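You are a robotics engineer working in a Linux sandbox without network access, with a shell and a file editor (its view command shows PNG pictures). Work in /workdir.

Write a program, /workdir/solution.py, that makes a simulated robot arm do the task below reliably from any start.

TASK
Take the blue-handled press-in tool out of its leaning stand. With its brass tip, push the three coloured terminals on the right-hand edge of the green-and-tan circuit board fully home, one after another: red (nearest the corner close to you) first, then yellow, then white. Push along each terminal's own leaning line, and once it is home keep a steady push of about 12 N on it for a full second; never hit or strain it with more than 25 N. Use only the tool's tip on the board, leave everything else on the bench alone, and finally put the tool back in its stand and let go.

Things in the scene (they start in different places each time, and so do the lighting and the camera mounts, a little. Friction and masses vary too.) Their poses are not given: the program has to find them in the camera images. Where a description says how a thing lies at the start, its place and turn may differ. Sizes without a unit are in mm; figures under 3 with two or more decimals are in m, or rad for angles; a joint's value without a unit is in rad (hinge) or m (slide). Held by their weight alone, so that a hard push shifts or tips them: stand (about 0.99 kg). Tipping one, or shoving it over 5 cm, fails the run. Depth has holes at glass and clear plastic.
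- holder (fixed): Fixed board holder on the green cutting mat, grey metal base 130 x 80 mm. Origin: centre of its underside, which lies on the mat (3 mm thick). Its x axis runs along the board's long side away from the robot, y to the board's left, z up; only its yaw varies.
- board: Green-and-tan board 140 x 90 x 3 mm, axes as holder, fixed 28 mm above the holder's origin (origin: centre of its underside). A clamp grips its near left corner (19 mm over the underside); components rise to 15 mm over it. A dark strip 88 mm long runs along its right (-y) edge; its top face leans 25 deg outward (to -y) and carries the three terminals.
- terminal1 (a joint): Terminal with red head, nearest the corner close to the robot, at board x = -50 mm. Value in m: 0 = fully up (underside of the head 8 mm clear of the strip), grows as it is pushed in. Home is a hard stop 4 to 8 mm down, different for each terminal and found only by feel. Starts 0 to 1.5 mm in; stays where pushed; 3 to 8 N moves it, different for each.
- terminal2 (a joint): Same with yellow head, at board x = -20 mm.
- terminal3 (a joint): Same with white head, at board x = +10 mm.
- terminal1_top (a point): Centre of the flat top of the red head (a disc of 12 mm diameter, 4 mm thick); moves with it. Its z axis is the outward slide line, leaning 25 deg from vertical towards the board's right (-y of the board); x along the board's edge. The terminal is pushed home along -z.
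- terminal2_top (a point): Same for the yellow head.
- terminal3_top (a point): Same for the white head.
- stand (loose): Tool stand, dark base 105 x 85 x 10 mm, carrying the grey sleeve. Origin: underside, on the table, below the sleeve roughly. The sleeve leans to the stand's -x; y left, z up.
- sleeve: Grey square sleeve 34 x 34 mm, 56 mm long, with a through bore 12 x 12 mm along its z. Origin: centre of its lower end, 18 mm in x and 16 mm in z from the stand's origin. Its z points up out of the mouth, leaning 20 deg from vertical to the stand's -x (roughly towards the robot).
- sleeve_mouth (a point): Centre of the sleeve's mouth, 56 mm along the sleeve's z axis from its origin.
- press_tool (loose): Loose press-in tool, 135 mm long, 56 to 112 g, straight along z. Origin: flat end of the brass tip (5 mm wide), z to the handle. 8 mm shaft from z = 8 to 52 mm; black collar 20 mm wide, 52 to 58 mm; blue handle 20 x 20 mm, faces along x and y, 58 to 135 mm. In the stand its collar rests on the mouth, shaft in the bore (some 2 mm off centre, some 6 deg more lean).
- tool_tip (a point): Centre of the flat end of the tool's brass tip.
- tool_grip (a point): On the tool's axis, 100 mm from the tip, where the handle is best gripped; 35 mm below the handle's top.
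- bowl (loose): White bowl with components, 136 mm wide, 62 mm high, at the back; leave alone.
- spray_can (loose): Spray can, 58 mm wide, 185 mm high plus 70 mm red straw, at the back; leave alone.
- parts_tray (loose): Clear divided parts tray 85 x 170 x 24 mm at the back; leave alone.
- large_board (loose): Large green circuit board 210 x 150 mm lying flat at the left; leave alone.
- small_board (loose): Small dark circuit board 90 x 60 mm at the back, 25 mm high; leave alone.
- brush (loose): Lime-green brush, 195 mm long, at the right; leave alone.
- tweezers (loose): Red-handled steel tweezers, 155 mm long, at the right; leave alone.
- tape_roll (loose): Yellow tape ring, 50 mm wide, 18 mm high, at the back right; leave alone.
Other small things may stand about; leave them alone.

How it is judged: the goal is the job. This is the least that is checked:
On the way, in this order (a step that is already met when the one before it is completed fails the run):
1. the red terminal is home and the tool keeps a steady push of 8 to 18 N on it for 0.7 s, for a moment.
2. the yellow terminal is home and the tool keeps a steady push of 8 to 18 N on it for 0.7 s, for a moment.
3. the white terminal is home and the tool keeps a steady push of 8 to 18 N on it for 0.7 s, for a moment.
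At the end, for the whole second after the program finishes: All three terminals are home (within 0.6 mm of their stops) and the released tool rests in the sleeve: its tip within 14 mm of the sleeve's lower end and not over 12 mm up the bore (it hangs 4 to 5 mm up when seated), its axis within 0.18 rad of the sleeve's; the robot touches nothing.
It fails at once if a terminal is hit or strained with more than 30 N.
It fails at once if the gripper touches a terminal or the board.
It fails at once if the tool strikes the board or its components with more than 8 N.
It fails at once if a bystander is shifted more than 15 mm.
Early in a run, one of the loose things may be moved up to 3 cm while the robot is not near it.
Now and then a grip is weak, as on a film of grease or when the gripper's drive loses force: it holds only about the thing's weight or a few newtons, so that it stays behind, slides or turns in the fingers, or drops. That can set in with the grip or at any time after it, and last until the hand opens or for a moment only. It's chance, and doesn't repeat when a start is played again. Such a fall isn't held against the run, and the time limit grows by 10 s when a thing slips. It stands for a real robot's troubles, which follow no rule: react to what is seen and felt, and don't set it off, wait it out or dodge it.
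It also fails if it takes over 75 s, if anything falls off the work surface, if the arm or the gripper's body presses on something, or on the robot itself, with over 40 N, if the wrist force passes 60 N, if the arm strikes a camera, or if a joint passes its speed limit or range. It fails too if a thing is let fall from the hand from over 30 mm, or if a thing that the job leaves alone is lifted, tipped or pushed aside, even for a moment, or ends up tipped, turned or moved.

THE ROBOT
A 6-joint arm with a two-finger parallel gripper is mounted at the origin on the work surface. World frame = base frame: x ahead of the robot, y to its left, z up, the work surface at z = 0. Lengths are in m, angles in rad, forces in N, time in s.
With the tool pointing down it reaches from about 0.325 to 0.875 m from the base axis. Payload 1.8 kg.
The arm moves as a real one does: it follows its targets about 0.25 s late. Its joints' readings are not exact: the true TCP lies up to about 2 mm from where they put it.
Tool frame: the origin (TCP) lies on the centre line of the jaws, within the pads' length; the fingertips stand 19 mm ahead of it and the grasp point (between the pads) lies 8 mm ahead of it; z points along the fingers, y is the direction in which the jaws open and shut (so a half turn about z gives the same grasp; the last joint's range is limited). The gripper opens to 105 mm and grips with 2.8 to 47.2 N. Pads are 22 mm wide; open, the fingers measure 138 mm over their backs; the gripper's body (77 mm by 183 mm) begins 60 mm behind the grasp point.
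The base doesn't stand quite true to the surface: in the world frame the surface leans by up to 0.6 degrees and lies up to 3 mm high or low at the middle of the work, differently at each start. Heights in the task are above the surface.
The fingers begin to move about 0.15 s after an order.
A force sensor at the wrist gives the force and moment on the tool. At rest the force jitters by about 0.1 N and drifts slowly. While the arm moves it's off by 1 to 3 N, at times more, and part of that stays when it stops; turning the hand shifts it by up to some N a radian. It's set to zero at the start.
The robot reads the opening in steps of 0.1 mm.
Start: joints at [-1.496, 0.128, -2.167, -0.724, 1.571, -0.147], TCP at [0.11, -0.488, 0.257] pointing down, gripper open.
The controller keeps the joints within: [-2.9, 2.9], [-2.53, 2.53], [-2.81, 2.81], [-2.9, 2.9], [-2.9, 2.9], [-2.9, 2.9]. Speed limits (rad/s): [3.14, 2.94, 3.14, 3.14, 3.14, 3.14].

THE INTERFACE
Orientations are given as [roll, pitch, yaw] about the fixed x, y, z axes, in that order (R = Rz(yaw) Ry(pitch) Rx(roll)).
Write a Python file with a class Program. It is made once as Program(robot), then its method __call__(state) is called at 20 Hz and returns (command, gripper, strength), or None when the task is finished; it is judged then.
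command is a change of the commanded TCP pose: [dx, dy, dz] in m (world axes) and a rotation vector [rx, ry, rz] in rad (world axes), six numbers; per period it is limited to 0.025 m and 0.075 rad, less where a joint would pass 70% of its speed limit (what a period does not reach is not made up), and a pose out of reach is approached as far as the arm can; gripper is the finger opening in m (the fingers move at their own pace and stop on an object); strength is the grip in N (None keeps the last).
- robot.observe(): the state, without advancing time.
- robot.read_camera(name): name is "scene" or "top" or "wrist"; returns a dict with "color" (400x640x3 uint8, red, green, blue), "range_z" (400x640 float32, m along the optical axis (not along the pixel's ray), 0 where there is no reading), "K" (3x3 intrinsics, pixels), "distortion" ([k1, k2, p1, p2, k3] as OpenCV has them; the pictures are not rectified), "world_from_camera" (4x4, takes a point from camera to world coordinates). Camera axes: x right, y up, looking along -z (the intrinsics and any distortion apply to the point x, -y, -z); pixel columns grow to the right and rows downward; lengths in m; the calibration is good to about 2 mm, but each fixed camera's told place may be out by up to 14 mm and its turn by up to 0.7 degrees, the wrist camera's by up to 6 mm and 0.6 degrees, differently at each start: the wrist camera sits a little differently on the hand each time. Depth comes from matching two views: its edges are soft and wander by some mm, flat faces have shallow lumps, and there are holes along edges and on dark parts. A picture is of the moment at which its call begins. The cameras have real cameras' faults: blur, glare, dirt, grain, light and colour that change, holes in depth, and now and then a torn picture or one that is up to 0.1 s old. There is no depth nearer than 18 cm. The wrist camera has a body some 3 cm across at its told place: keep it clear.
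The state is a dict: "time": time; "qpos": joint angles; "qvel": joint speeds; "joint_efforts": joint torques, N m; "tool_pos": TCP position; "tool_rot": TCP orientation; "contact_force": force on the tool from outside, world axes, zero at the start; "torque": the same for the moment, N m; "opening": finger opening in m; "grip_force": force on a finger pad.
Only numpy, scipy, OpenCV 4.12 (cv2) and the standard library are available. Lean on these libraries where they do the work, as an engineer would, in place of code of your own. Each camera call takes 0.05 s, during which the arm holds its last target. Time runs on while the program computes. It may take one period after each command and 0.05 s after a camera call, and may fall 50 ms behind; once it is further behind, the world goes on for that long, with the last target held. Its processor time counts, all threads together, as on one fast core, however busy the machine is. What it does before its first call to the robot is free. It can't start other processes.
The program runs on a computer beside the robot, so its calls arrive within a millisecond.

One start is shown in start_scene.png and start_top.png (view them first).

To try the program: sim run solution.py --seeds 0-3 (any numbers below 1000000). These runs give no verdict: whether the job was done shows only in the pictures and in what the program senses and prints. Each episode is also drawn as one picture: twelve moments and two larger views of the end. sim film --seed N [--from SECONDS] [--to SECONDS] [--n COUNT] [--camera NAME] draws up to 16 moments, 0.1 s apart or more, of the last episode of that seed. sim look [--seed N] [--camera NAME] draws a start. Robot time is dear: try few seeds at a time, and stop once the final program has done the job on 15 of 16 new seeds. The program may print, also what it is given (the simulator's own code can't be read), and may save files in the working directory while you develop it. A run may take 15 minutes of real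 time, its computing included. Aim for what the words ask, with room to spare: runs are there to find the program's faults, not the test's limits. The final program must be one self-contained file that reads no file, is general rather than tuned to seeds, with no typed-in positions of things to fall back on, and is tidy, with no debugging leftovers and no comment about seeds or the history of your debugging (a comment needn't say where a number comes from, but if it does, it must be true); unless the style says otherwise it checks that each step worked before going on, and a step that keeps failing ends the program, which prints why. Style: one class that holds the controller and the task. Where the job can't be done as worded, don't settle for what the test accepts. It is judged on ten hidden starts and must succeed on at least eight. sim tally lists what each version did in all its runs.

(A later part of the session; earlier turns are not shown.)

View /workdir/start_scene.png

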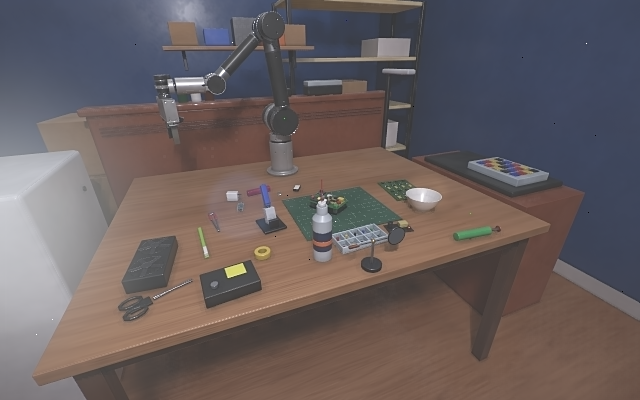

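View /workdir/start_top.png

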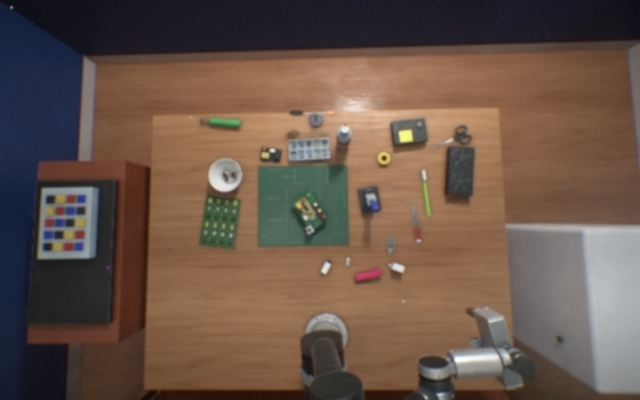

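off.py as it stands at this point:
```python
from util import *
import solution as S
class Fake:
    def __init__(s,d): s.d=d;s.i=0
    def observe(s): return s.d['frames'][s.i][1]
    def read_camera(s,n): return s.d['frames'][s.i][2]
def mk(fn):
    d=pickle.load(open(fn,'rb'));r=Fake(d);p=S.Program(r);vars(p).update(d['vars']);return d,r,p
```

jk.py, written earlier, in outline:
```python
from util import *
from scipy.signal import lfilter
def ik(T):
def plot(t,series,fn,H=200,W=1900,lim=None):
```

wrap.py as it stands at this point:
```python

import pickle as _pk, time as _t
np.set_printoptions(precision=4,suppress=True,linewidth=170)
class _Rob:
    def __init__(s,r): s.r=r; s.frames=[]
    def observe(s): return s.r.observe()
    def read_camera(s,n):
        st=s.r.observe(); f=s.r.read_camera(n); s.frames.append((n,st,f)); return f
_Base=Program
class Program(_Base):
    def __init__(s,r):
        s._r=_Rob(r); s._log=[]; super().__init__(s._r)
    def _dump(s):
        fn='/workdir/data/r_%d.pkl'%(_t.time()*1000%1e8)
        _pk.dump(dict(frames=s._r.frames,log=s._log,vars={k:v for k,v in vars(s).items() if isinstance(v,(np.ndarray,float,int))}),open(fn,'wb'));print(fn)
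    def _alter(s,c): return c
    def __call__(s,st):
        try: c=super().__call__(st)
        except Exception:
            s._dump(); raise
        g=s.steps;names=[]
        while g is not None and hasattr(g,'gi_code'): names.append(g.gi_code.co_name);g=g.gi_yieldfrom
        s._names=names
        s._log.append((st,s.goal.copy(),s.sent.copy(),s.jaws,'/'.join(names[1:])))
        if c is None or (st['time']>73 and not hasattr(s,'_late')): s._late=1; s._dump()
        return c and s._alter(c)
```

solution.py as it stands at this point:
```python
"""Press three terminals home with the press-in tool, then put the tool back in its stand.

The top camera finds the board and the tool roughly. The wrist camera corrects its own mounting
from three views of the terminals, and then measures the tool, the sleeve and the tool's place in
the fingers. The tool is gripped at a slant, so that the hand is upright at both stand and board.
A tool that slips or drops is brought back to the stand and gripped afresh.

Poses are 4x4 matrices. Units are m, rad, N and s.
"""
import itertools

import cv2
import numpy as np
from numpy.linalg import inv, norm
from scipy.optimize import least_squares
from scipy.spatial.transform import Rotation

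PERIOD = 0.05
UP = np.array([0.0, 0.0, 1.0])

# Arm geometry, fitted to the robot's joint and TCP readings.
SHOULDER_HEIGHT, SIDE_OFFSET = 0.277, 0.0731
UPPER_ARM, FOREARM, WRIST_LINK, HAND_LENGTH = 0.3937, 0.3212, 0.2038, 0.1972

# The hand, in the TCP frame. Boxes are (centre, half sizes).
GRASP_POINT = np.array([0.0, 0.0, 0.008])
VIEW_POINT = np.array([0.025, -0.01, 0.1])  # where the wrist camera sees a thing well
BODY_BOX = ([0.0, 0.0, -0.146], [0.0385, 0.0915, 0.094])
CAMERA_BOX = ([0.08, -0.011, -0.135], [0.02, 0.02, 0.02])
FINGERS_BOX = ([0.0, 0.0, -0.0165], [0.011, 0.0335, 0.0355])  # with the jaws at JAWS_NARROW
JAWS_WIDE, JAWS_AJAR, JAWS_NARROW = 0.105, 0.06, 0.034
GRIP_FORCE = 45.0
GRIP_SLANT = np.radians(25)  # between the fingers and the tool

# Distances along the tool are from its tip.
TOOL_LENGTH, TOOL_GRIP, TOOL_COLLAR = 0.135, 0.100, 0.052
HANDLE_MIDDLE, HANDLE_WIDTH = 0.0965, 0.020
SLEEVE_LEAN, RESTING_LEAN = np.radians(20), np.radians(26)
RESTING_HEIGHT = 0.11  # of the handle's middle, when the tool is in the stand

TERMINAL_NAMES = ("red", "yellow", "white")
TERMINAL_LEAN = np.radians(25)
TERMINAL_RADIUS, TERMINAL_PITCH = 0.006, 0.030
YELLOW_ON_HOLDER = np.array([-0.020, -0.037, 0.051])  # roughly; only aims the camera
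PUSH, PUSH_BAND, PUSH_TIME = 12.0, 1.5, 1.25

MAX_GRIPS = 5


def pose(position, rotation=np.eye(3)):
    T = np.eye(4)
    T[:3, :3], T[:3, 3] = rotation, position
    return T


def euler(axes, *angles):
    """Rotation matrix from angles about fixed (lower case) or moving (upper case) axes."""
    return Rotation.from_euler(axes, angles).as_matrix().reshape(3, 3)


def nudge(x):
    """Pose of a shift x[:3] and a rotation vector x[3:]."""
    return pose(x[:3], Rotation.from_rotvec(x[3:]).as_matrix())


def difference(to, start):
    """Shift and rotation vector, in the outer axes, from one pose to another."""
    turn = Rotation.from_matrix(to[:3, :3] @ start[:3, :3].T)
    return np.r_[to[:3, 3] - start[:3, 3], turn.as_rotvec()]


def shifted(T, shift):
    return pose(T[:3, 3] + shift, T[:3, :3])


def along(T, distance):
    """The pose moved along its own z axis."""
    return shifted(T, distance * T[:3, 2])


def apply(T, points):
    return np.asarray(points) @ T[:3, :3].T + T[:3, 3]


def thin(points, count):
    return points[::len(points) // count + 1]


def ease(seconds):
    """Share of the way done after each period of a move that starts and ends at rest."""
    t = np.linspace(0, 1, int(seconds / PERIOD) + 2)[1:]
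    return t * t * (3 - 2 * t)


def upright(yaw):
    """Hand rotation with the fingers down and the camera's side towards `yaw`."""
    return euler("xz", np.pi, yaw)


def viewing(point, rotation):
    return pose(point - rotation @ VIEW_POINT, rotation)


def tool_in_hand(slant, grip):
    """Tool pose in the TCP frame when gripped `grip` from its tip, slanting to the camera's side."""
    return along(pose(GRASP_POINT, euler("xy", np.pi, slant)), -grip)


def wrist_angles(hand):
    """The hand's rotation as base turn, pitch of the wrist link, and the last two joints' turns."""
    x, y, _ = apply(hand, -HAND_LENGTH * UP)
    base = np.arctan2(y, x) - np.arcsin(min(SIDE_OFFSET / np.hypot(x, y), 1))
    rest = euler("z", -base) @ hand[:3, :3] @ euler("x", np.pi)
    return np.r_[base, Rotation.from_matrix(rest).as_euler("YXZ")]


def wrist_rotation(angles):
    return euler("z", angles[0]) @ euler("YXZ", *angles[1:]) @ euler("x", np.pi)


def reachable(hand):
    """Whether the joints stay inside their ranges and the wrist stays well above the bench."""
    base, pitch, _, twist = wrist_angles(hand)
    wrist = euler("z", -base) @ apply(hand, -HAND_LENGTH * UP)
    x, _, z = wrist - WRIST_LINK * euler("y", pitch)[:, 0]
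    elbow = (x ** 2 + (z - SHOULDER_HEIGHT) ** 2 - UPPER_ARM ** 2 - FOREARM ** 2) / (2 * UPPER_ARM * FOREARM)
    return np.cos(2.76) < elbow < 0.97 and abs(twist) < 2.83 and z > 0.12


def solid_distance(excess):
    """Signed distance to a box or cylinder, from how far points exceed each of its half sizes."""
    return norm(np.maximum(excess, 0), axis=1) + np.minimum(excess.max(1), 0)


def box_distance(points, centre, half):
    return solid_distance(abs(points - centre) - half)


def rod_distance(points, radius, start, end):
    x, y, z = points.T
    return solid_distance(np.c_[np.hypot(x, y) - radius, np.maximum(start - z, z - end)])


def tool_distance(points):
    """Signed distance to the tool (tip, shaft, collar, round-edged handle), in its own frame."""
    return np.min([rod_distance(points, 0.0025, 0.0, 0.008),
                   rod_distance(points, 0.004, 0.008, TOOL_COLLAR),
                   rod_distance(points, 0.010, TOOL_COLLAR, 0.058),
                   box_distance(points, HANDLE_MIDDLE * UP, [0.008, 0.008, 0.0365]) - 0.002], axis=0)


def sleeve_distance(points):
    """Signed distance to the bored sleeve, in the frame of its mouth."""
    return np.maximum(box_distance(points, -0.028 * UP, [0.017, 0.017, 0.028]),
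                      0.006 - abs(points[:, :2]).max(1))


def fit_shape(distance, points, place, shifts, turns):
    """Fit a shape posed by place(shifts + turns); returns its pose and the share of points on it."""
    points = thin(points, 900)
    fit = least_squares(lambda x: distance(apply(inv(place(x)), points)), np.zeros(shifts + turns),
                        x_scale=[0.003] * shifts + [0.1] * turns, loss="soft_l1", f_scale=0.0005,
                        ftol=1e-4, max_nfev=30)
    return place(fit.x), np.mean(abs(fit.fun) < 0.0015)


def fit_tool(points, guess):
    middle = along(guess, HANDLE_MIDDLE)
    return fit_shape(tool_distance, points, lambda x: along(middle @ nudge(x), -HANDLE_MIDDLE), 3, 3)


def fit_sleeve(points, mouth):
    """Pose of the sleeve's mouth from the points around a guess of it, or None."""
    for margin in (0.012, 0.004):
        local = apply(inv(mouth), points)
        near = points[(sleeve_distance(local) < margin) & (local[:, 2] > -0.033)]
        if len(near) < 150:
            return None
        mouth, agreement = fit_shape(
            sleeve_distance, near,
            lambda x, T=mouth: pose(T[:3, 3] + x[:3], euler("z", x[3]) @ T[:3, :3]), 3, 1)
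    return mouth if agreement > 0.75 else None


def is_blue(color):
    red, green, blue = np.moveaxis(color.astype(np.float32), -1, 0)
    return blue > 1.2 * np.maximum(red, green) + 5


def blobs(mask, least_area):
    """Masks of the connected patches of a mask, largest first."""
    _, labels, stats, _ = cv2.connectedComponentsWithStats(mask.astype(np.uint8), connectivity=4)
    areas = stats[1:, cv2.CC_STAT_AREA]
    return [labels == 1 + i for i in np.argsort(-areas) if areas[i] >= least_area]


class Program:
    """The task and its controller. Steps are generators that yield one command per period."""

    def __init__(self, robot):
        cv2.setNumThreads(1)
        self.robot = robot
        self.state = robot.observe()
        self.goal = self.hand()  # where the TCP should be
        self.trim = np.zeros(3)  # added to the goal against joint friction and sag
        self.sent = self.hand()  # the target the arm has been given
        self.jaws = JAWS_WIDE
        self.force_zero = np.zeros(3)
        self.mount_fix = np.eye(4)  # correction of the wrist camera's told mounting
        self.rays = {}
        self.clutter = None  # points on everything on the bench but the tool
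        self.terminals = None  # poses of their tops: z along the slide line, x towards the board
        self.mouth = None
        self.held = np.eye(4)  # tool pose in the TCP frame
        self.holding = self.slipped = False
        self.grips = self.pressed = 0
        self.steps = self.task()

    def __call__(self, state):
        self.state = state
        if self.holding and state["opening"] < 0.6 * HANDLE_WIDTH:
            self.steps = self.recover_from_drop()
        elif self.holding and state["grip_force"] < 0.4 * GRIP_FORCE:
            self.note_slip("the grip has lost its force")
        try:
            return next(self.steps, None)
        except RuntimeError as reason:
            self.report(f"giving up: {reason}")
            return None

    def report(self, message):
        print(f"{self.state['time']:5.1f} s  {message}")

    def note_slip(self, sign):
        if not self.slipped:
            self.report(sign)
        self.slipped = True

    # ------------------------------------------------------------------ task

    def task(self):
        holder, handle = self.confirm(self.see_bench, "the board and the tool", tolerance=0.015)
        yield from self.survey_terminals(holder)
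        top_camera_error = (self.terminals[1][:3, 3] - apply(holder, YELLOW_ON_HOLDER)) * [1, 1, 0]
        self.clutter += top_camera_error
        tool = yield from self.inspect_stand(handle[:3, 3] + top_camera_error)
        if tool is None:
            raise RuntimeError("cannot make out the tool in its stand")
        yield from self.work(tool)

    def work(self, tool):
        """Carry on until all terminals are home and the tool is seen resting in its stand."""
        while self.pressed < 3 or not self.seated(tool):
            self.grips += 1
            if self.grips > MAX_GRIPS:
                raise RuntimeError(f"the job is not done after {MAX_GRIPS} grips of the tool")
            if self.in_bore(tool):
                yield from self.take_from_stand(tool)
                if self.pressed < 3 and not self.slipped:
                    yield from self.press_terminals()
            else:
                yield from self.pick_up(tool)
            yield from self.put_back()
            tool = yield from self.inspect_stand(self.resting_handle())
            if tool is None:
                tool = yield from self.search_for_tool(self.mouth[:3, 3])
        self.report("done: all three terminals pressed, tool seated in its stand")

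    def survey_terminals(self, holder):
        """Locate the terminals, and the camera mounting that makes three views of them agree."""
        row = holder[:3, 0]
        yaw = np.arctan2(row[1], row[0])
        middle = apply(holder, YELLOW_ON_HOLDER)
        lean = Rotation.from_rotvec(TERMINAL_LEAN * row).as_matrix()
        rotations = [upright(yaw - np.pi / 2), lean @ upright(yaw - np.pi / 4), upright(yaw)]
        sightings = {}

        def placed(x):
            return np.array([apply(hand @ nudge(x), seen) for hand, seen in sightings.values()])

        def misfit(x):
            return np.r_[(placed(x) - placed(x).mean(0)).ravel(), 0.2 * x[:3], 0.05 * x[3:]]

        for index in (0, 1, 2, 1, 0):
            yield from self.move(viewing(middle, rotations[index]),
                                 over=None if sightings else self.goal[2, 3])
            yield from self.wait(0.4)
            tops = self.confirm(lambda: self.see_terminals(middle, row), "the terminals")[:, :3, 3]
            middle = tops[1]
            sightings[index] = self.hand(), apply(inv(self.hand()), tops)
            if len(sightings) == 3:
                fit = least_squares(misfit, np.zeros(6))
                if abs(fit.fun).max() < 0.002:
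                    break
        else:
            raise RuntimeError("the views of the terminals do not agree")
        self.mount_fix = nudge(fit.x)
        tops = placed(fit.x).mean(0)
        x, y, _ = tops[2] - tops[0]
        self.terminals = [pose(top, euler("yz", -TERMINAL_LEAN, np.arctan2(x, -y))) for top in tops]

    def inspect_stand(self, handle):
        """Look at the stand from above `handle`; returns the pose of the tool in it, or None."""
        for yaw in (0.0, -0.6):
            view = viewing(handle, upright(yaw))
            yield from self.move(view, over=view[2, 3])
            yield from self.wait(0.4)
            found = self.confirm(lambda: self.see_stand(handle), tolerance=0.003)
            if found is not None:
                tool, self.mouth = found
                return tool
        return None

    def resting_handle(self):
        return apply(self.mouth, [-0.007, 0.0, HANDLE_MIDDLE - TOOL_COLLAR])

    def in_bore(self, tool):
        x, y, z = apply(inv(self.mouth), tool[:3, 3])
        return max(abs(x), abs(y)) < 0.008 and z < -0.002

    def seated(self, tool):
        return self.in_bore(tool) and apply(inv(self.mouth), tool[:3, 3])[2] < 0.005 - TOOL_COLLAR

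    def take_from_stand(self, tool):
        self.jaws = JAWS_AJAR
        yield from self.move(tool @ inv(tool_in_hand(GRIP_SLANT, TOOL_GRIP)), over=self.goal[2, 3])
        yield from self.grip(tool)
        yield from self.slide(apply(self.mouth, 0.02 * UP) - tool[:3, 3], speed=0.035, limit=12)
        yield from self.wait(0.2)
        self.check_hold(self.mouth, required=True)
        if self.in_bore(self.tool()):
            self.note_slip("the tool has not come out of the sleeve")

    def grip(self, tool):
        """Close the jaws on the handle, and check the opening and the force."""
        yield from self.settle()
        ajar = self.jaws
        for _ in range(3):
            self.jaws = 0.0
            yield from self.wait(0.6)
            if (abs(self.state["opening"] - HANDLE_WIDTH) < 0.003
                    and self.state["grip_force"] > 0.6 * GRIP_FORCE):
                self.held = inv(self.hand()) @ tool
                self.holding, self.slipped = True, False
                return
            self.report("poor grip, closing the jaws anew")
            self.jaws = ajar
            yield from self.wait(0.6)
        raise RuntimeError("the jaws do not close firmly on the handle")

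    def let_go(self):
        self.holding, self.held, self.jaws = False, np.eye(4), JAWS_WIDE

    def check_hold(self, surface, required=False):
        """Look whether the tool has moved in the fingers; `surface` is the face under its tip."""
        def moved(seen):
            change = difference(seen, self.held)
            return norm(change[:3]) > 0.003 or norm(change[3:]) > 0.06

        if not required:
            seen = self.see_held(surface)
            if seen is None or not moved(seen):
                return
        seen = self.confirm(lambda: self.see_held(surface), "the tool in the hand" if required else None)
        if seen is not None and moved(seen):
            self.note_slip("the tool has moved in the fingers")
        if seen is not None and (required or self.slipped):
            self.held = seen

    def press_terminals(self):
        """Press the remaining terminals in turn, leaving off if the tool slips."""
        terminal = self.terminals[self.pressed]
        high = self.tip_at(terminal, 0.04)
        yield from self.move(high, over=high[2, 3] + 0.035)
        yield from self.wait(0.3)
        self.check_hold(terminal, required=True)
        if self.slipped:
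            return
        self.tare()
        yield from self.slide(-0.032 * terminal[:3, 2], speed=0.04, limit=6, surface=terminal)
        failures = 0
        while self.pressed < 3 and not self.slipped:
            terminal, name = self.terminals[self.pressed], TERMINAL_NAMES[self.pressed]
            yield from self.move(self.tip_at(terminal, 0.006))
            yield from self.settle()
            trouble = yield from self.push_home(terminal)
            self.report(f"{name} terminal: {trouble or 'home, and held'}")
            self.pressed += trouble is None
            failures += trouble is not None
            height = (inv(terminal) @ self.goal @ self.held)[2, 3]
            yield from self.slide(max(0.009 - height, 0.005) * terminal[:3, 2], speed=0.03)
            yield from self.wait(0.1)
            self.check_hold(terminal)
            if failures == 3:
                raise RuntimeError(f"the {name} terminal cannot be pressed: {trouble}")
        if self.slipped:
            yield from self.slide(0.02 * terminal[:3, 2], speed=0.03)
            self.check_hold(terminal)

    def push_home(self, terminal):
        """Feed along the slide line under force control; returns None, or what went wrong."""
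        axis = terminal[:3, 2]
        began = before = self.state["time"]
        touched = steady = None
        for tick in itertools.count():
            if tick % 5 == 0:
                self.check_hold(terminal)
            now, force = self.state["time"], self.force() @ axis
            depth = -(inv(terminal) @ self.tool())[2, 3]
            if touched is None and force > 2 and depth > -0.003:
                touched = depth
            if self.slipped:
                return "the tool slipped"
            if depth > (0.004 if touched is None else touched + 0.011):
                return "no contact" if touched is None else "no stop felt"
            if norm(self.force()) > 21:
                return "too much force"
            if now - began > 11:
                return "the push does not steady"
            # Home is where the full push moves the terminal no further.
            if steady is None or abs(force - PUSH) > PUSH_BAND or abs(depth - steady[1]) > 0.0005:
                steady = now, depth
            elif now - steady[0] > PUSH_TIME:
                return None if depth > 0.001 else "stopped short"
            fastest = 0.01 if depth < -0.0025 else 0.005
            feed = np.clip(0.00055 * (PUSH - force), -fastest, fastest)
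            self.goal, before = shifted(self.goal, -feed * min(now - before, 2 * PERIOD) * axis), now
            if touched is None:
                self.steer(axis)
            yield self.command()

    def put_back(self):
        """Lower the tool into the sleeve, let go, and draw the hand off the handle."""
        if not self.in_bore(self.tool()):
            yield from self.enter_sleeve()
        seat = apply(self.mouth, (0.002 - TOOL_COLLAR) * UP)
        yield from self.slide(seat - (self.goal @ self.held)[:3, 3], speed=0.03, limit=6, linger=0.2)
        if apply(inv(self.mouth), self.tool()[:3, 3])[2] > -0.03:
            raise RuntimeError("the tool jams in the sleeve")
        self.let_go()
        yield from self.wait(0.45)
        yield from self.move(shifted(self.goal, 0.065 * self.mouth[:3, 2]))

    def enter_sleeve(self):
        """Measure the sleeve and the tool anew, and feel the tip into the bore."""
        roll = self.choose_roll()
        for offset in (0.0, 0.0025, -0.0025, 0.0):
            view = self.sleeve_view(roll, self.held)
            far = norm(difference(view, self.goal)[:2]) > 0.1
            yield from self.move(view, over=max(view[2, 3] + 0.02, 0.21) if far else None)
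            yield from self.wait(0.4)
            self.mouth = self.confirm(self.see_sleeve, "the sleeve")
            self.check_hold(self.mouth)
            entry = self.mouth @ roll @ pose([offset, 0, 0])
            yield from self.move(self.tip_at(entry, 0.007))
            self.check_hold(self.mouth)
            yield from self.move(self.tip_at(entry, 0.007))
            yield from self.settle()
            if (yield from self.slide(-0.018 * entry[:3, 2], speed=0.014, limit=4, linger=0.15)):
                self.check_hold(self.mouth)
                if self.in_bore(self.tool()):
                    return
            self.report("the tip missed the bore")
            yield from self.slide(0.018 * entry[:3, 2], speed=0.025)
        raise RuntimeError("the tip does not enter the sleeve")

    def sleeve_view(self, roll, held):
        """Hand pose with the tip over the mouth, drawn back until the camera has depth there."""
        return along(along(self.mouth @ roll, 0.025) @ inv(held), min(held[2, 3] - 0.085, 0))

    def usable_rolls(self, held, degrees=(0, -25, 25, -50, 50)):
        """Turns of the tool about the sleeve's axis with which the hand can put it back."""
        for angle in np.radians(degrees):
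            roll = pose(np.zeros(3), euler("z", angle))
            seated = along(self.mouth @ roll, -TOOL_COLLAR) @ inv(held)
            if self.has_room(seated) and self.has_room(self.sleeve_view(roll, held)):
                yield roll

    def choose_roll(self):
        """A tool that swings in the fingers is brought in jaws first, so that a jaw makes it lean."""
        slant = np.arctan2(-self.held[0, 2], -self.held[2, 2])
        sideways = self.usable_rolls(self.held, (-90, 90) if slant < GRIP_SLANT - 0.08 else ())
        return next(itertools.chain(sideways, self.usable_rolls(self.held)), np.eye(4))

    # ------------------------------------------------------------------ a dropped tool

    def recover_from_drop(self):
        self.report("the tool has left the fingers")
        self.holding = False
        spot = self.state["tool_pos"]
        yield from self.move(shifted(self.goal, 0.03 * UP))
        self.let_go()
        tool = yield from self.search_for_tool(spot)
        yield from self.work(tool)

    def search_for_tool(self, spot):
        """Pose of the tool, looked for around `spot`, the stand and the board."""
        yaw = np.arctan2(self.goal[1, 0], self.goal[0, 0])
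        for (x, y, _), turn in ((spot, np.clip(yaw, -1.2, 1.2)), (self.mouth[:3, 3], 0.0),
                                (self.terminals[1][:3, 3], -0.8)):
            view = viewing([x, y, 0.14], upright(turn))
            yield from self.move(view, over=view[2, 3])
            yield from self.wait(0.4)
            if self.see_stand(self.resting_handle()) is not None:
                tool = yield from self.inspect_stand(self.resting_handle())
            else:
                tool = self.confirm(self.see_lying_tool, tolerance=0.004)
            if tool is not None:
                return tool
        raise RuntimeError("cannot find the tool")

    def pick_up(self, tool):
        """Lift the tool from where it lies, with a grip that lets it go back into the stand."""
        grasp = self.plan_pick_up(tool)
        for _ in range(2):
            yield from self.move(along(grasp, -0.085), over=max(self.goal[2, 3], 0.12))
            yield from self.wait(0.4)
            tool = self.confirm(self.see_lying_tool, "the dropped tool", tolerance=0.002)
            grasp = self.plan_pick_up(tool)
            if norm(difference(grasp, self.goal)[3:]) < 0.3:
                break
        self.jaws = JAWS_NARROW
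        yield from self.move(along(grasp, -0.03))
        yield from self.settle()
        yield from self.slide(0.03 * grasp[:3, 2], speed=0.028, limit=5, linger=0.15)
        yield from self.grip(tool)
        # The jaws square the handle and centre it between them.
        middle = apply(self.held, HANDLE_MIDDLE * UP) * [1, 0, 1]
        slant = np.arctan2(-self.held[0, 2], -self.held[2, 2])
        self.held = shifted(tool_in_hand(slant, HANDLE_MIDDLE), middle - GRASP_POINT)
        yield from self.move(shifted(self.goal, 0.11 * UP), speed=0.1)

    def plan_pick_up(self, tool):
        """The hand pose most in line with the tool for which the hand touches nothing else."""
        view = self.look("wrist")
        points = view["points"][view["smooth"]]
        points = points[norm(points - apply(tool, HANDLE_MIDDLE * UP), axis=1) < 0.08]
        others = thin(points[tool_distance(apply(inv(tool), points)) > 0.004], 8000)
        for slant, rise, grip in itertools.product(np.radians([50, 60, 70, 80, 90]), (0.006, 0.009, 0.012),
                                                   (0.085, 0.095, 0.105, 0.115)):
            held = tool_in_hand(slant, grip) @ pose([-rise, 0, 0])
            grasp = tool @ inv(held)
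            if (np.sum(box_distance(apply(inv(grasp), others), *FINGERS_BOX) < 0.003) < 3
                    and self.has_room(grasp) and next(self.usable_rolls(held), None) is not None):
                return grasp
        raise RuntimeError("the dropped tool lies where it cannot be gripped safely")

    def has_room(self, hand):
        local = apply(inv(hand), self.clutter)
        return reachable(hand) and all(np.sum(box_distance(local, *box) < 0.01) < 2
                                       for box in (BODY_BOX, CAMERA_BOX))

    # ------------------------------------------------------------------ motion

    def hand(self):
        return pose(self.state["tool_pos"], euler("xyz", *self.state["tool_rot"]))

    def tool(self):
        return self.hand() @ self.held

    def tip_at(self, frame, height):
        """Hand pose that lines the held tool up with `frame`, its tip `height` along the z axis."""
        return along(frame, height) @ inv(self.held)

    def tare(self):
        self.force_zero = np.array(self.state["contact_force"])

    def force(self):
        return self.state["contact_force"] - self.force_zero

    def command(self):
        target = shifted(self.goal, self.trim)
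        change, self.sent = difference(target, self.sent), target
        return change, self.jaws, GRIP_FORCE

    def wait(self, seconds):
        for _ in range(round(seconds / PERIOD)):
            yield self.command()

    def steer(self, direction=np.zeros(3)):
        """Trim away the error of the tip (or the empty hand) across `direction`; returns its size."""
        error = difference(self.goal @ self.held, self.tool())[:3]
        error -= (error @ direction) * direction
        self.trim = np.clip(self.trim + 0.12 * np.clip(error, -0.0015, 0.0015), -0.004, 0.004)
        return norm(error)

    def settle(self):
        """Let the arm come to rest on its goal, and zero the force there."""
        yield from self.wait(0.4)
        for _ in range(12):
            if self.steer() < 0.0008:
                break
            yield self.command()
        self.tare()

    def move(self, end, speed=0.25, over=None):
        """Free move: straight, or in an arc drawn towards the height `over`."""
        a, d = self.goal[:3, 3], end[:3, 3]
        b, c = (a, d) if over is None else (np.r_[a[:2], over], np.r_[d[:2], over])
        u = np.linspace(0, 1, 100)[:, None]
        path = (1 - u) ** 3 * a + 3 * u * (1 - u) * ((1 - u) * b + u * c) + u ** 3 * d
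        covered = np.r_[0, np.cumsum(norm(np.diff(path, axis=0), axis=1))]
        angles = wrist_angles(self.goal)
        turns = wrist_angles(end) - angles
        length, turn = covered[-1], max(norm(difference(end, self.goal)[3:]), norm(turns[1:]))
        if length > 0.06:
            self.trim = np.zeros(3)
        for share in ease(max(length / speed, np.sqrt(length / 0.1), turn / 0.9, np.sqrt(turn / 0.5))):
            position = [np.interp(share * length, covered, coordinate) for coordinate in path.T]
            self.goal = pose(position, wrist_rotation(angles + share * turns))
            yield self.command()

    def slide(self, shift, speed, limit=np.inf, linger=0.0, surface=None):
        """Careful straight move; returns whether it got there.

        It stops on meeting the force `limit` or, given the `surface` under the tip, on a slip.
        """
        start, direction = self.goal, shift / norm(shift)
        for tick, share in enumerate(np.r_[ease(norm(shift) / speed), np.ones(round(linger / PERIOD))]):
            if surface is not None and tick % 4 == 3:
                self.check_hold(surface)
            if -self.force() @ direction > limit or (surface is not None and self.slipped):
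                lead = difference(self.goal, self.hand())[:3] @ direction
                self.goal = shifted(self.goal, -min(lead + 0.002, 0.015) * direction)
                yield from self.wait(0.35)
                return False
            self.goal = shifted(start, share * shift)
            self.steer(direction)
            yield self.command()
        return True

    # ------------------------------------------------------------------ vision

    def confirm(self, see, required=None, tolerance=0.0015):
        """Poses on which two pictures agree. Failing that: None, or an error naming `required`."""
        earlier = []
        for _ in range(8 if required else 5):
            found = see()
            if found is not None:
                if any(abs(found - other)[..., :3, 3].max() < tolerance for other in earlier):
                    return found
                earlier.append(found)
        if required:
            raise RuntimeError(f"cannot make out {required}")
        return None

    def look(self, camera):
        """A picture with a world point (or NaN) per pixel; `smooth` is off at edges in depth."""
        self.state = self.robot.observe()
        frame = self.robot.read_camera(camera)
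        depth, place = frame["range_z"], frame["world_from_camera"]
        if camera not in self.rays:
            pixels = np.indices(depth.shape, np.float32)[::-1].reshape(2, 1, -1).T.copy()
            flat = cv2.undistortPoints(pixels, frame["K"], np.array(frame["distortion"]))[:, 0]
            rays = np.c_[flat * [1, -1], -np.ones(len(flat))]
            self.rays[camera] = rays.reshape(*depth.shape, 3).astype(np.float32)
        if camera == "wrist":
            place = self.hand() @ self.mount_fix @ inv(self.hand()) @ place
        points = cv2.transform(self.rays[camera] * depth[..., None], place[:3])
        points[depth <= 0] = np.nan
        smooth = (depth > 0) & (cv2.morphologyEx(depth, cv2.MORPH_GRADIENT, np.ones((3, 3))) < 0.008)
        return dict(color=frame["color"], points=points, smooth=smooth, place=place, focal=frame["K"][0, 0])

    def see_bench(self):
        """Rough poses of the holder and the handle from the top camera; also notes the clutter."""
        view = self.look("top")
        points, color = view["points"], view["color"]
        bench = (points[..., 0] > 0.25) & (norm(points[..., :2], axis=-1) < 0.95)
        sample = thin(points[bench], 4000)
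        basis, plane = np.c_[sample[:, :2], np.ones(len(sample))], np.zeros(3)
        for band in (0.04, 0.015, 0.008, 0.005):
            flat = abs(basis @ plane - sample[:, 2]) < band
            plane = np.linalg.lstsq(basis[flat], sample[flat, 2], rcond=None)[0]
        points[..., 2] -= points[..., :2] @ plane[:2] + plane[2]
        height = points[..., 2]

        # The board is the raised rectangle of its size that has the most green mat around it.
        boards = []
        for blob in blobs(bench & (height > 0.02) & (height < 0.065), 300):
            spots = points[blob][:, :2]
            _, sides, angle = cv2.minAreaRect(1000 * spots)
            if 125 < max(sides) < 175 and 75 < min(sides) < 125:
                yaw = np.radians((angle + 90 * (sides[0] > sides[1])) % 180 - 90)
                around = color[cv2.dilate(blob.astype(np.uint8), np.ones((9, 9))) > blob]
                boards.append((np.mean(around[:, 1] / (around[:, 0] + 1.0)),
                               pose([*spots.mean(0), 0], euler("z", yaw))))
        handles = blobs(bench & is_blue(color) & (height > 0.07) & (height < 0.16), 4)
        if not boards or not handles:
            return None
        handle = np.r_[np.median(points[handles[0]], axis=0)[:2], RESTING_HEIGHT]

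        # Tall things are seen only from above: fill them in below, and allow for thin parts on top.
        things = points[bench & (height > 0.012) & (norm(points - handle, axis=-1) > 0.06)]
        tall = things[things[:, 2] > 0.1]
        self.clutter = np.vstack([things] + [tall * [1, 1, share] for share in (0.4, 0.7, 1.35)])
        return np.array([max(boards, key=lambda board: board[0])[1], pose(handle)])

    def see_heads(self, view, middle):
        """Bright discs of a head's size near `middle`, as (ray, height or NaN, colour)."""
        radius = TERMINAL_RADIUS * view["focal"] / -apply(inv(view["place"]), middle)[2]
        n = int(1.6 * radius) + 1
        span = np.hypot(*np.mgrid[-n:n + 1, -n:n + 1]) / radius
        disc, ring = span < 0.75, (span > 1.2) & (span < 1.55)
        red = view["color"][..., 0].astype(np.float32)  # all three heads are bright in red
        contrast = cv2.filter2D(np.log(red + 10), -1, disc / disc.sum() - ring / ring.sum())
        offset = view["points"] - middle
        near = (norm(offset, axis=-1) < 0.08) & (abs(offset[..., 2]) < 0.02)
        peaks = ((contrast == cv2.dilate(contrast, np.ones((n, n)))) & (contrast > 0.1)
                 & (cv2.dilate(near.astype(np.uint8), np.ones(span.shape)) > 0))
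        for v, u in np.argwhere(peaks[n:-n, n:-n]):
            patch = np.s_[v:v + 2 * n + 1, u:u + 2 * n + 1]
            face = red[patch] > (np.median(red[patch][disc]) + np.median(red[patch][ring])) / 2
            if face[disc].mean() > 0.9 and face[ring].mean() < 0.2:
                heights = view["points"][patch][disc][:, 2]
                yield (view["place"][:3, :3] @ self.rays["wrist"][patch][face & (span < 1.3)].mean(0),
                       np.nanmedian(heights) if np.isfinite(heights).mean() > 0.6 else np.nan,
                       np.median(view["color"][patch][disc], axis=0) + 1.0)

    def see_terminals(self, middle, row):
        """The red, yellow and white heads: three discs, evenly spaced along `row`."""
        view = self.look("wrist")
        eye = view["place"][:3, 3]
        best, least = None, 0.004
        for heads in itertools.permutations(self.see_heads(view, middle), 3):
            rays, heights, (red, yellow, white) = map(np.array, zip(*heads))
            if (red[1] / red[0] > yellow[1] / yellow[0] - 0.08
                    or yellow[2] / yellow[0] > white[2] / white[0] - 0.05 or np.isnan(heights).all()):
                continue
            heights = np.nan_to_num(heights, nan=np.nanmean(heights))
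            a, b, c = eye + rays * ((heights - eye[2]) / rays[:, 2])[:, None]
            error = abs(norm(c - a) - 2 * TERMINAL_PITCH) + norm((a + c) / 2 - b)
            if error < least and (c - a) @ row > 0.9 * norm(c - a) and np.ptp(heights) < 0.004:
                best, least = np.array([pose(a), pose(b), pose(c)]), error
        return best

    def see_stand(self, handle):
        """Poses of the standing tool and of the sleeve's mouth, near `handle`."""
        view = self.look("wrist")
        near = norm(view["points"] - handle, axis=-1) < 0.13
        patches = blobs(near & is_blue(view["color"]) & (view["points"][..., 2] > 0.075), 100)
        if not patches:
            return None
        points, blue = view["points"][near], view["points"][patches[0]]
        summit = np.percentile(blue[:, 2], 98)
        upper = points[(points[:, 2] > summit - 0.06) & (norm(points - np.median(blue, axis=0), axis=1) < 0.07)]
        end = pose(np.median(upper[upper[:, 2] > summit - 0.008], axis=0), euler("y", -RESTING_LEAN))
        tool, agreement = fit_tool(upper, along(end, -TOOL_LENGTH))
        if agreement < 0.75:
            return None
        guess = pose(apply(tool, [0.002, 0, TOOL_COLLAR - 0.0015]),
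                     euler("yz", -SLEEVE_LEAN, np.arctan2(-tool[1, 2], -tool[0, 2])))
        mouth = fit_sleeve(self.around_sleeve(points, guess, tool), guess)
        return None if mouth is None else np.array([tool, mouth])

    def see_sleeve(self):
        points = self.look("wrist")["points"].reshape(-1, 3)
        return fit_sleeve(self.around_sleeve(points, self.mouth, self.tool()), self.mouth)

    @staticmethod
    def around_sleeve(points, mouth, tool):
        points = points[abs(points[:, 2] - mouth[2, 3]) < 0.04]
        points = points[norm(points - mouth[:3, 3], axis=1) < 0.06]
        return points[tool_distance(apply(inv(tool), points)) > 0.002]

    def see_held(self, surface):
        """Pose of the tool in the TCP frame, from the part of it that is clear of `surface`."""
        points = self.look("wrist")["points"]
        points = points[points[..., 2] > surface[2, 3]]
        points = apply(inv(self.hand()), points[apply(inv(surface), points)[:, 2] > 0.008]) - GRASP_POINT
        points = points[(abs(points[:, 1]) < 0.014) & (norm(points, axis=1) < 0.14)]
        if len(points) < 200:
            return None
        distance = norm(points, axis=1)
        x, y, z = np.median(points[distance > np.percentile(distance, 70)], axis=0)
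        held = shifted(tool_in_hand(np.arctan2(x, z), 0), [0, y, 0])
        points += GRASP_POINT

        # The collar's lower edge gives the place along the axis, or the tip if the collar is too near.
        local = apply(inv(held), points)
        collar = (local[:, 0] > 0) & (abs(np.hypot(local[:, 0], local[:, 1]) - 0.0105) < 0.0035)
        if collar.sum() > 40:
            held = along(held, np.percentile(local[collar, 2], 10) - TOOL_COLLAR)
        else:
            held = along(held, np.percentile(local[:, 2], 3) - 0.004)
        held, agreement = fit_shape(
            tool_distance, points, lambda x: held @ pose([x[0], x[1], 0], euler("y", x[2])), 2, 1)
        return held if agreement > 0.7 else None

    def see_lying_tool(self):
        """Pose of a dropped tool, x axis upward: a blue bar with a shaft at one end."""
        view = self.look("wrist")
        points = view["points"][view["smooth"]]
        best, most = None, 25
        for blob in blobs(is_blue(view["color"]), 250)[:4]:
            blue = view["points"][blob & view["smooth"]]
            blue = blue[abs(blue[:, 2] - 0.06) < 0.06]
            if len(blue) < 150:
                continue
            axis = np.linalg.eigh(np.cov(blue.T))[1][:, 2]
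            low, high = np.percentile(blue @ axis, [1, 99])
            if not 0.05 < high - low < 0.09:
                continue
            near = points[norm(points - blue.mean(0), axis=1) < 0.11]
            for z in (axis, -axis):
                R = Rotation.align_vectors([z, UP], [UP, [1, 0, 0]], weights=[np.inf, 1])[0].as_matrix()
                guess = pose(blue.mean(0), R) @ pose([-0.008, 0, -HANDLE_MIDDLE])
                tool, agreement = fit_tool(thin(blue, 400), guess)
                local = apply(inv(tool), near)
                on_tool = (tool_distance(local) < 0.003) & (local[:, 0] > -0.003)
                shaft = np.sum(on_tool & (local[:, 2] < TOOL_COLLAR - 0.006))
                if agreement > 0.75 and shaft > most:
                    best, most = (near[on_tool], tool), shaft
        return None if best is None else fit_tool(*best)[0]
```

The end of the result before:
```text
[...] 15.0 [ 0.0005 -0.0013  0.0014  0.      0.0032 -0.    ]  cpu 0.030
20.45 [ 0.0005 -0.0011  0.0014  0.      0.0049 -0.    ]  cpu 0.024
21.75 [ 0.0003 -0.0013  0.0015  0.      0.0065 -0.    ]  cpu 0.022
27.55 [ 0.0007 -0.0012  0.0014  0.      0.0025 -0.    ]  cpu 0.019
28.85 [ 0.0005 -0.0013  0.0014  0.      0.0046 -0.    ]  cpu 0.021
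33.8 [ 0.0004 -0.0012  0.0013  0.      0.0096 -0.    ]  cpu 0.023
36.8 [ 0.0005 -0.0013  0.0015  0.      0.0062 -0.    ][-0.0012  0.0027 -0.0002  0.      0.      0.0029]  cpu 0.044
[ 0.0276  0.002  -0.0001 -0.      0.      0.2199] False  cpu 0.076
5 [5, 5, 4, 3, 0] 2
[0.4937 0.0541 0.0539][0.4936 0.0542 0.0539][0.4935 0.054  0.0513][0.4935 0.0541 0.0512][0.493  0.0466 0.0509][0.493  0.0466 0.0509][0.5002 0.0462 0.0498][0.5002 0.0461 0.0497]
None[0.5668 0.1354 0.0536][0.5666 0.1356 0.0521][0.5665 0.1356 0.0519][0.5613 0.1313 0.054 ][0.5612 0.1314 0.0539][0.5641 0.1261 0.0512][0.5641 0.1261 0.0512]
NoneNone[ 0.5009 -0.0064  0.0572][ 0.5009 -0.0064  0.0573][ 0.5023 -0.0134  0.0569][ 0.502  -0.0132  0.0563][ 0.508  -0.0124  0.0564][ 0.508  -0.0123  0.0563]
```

```bash
cd /workdir; python3 - <<'E'
s=open('solution.py').read()
s=s.replace("self.check_hold(self.mouth, required=True)","self.check_hold(self.mouth, required=True, slack=0.007)")
s=s.replace("def check_hold(self, surface, required=False):","def check_hold(self, surface, required=False, slack=0.0025):")
s=s.replace("""            change = difference(seen, self.held)
            return norm(change[:3]) > 0.003 or norm(change[3:]) > 0.06
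""","""            return norm(difference(seen, self.held)[:3]) > slack
""")
open('solution.py','w').write(s)
E
mkdir -p old; mv data/r_* old/
cat > summ.py <<'E'
from off import *
from solution import *
from jk import plot
import sys,itertools
ser=[]
for fn in sys.argv[1:]:
    d,r,p=mk(fn);L=d['log'];print(fn)
    t=np.array([l[0]['time'] for l in L]);F=np.array([l[0]['contact_force'] for l in L]);X=np.array([l[0]['tool_pos'] for l in L])
    A=np.zeros(len(t));B=A.copy();o=[]
    for k,g in itertools.groupby(range(len(L)),lambda i:L[i][4].split('work/')[-1].replace('slide/wait','slide')):
        g=list(g)
        if k.endswith('push_home'):
            ax=p.terminals[0][:3,2];g2=list(range(g[0],min(g[-1]+14,len(L))));f=F[g2]-F[g[0]];a=f@ax;A[g2]=a;B[g2]=norm(f-a[:,None]*ax,axis=1)
            h=[i for i in g if t[i]>t[g[-1]]-1.1]
            o.append('push %.1f-%.1f hold %.1f..%.1f peak %.1f after %.1f'%(t[g[0]],t[g[-1]],A[h].min(),A[h].max(),norm(f,axis=1).max(),a[-1]))
        elif k.endswith('slide') and 'press_term' not in k:
            B[g]=norm(F[g]-F[g[0]],axis=1);o.append('%s %.1f'%(k.split('/')[-2],B[g].max()))
    print('  ',' | '.join(o))
    T=np.arange(8,max(55,t[-1]),.05);ser.append((t,A,B))
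tm=max(s[0][-1] for s in ser);T=np.arange(10,tm,.05)
plot(T,[[np.interp(T,t,A)/12-1,np.interp(T,t,B)/12-1] for t,A,B in ser],'f.png')
E
python3 - <<'E'
s=open('/workdir/wrap.py').read()
s=s.replace("(np.ndarray,float,int)","(np.ndarray,float,int,list)")
s+='''    def inspect_stand(s,h):
        old=s.mouth; t=yield from super().inspect_stand(h)
        if old is None: s._m0=s.mouth; print('   mount',difference(s.mount_fix,np.eye(4)),'mouth',s.mouth[:3,3],'aim err',s.resting_handle()-h)
        if t is not None: print('   %.1f tool in sleeve'%s.state['time'],difference(inv(s.mouth)@t,np.eye(4)),'stand moved',difference(s.mouth,s._m0)[[0,1,5]])
        return t
'''
open('/workdir/wrap.py','w').write(s)
E
cat > go.sh <<'E'
cd /workdir; mv data/r_* old/ 2>/dev/null; cat solution.py wrap.py $2 > dev.py; sim run dev.py --seeds $1 | tee out.txt; python3 summ.py $(grep -o 'data/r_.*pkl' out.txt)
E
bash go.sh 0-3
```

View /workdir/f.png

```text
seed 0: stopped at 57.65 s: the program stopped with an error, or used up its computing time (57.65 s, 0.05 s of it while the program computed)
  peaks (forces smoothed over 0.04 s; joint_speed as a share of its limit): {'wrist_N': 13.93, 'joint_speed': 0.33}
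  printed:
    Traceback (most recent call last):
      File "/workdir/dev.py", line 837, in __call__
        if c is None or (st['time']>73 and not hasattr(s,'_late')): s._late=1; s._dump()
                                                                               ~~~~~~~^^
      File "/workdir/dev.py", line 827, in _dump
        _pk.dump(dict(frames=s._r.frames,log=s._log,vars={k:v for k,v in vars(s).items() if isinstance(v,(np.ndarray,float,int,list))}),open(fn,'wb'));print(fn)
        ~~~~~~~~^^^^^^^^^^^^^^^^^^^^^^^^^^^^^^^^^^^^^^^^^^^^^^^^^^^^^^^^^^^^^^^^^^^^^^^^^^^^^^^^^^^^^^^^^^^^^^^^^^^^^^^^^^^^^^^^^^^^^^^^^^^^^^^^^^^^^^
    OSError: [Errno 27] File too large
       mount [ 0.0035 -0.0014  0.0028  0.0015  0.0019  0.0003] mouth [ 0.5673 -0.2862  0.0681] aim err [-0.0041 -0.0048 -0.0024]
       9.2 tool in sleeve [ 0.0041  0.0011 -0.0505  0.0271 -0.1133 -0.0165] stand moved [0. 0. 0.]
     12.9 s  the grip has lost its force
       21.5 tool in sleeve [ 0.0037  0.0032 -0.0504  0.0494 -0.1126  0.0384] stand moved [-0.0003  0.0017 -0.0112]
     34.4 s  red terminal: home, and held
     40.9 s  yellow terminal: home, and held
     47.2 s  white terminal: home, and held
       57.6 tool in sleeve [ 0.0039  0.0025 -0.0503  0.0717 -0.1093 -0.0917] stand moved [-0.0003  0.0041  0.0023]
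     57.6 s  done: all three terminals pressed, tool seated in its stand
seed 1: stopped at 46.85 s: the program stopped with an error, or used up its computing time (46.85 s)
  peaks (forces smoothed over 0.04 s; joint_speed as a share of its limit): {'wrist_N': 14.28, 'joint_speed': 0.33}
  printed:
    Traceback (most recent call last):
      File "/workdir/dev.py", line 837, in __call__
        if c is None or (st['time']>73 and not hasattr(s,'_late')): s._late=1; s._dump()
                                                                               ~~~~~~~^^
      File "/workdir/dev.py", line 827, in _dump
        _pk.dump(dict(frames=s._r.frames,log=s._log,vars={k:v for k,v in vars(s).items() if isinstance(v,(np.ndarray,float,int,list))}),open(fn,'wb'));print(fn)
        ~~~~~~~~^^^^^^^^^^^^^^^^^^^^^^^^^^^^^^^^^^^^^^^^^^^^^^^^^^^^^^^^^^^^^^^^^^^^^^^^^^^^^^^^^^^^^^^^^^^^^^^^^^^^^^^^^^^^^^^^^^^^^^^^^^^^^^^^^^^^^^
    OSError: [Errno 27] File too large
       mount [ 0.0026  0.0029  0.0016 -0.0061  0.0054  0.0051] mouth [ 0.4366 -0.2799  0.0682] aim err [-0.0032 -0.0071 -0.0024]
       10.2 tool in sleeve [ 0.0033  0.0013 -0.0499  0.0224 -0.105   0.0124] stand moved [0. 0. 0.]
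     23.9 s  red terminal: home, and held
     29.9 s  yellow terminal: home, and held
     36.4 s  white terminal: home, and held
       46.8 tool in sleeve [ 0.0032  0.0003 -0.05    0.016  -0.1051  0.0623] stand moved [0.0003 0.0002 0.0226]
     46.8 s  done: all three terminals pressed, tool seated in its stand
seed 2: stopped at 45.90 s: the program stopped with an error, or used up its computing time (45.9 s)
  peaks (forces smoothed over 0.04 s; joint_speed as a share of its limit): {'wrist_N': 13.86, 'joint_speed': 0.35}
  printed:
    Traceback (most recent call last):
      File "/workdir/dev.py", line 837, in __call__
        if c is None or (st['time']>73 and not hasattr(s,'_late')): s._late=1; s._dump()
                                                                               ~~~~~~~^^
      File "/workdir/dev.py", line 827, in _dump
        _pk.dump(dict(frames=s._r.frames,log=s._log,vars={k:v for k,v in vars(s).items() if isinstance(v,(np.ndarray,float,int,list))}),open(fn,'wb'));print(fn)
        ~~~~~~~~^^^^^^^^^^^^^^^^^^^^^^^^^^^^^^^^^^^^^^^^^^^^^^^^^^^^^^^^^^^^^^^^^^^^^^^^^^^^^^^^^^^^^^^^^^^^^^^^^^^^^^^^^^^^^^^^^^^^^^^^^^^^^^^^^^^^^^
    OSError: [Errno 27] File too large
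       mount [ 0.0047 -0.0018  0.001   0.0025  0.0015  0.0018] mouth [ 0.542  -0.2154  0.0644] aim err [ 0.0016 -0.0043 -0.0061]
       9.4 tool in sleeve [ 0.0037  0.0005 -0.0503  0.0136 -0.1116  0.0254] stand moved [0. 0. 0.]
     22.6 s  red terminal: home, and held
     28.8 s  yellow terminal: home, and held
     35.0 s  white terminal: home, and held
       45.9 tool in sleeve [ 0.0038 -0.0008 -0.0502  0.0108 -0.1124 -0.0686] stand moved [-0.0006  0.0003  0.021 ]
     45.9 s  done: all three terminals pressed, tool seated in its stand
seed 3: stopped at 47.95 s: the program stopped with an error, or used up its computing time (47.95 s)
  peaks (forces smoothed over 0.04 s; joint_speed as a share of its limit): {'wrist_N': 15.13, 'joint_speed': 0.32}
  printed:
    Traceback (most recent call last):
      File "/workdir/dev.py", line 837, in __call__
        if c is None or (st['time']>73 and not hasattr(s,'_late')): s._late=1; s._dump()
                                                                               ~~~~~~~^^
      File "/workdir/dev.py", line 827, in _dump
        _pk.dump(dict(frames=s._r.frames,log=s._log,vars={k:v for k,v in vars(s).items() if isinstance(v,(np.ndarray,float,int,list))}),open(fn,'wb'));print(fn)
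        ~~~~~~~~^^^^^^^^^^^^^^^^^^^^^^^^^^^^^^^^^^^^^^^^^^^^^^^^^^^^^^^^^^^^^^^^^^^^^^^^^^^^^^^^^^^^^^^^^^^^^^^^^^^^^^^^^^^^^^^^^^^^^^^^^^^^^^^^^^^^^^
    OSError: [Errno 27] File too large
       mount [ 0.0004 -0.0004  0.0038 -0.0001 -0.0024  0.0004] mouth [ 0.3945 -0.2135  0.063 ] aim err [-0.0034 -0.0054 -0.0075]
       9.7 tool in sleeve [ 0.0032 -0.0003 -0.0508  0.0006 -0.1066 -0.0031] stand moved [0. 0. 0.]
     24.2 s  red terminal: home, and held
     30.6 s  yellow terminal: home, and held
     37.1 s  white terminal: home, and held
       47.9 tool in sleeve [ 0.0029  0.0009 -0.0507  0.0141 -0.1034  0.0402] stand moved [0.0001 0.0006 0.011 ]
     47.9 s  done: all three terminals pressed, tool seated in its stand
seed 0 drawn, picture: /workdir/pics/film_10_0.png
seed 1 drawn, picture: /workdir/pics/film_10_1.png
seed 2 drawn, picture: /workdir/pics/film_10_2.png
seed 3 drawn, picture: /workdir/pics/film_10_3.png
4 run
Traceback (most recent call last):
  File "/workdir/summ.py", line 20, in <module>
    tm=max(s[0][-1] for s in ser);T=np.arange(10,tm,.05)
ValueError: max() iterable argument is empty
```

```text
The path /workdir/f.png does not exist. Please provide a valid path.
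```

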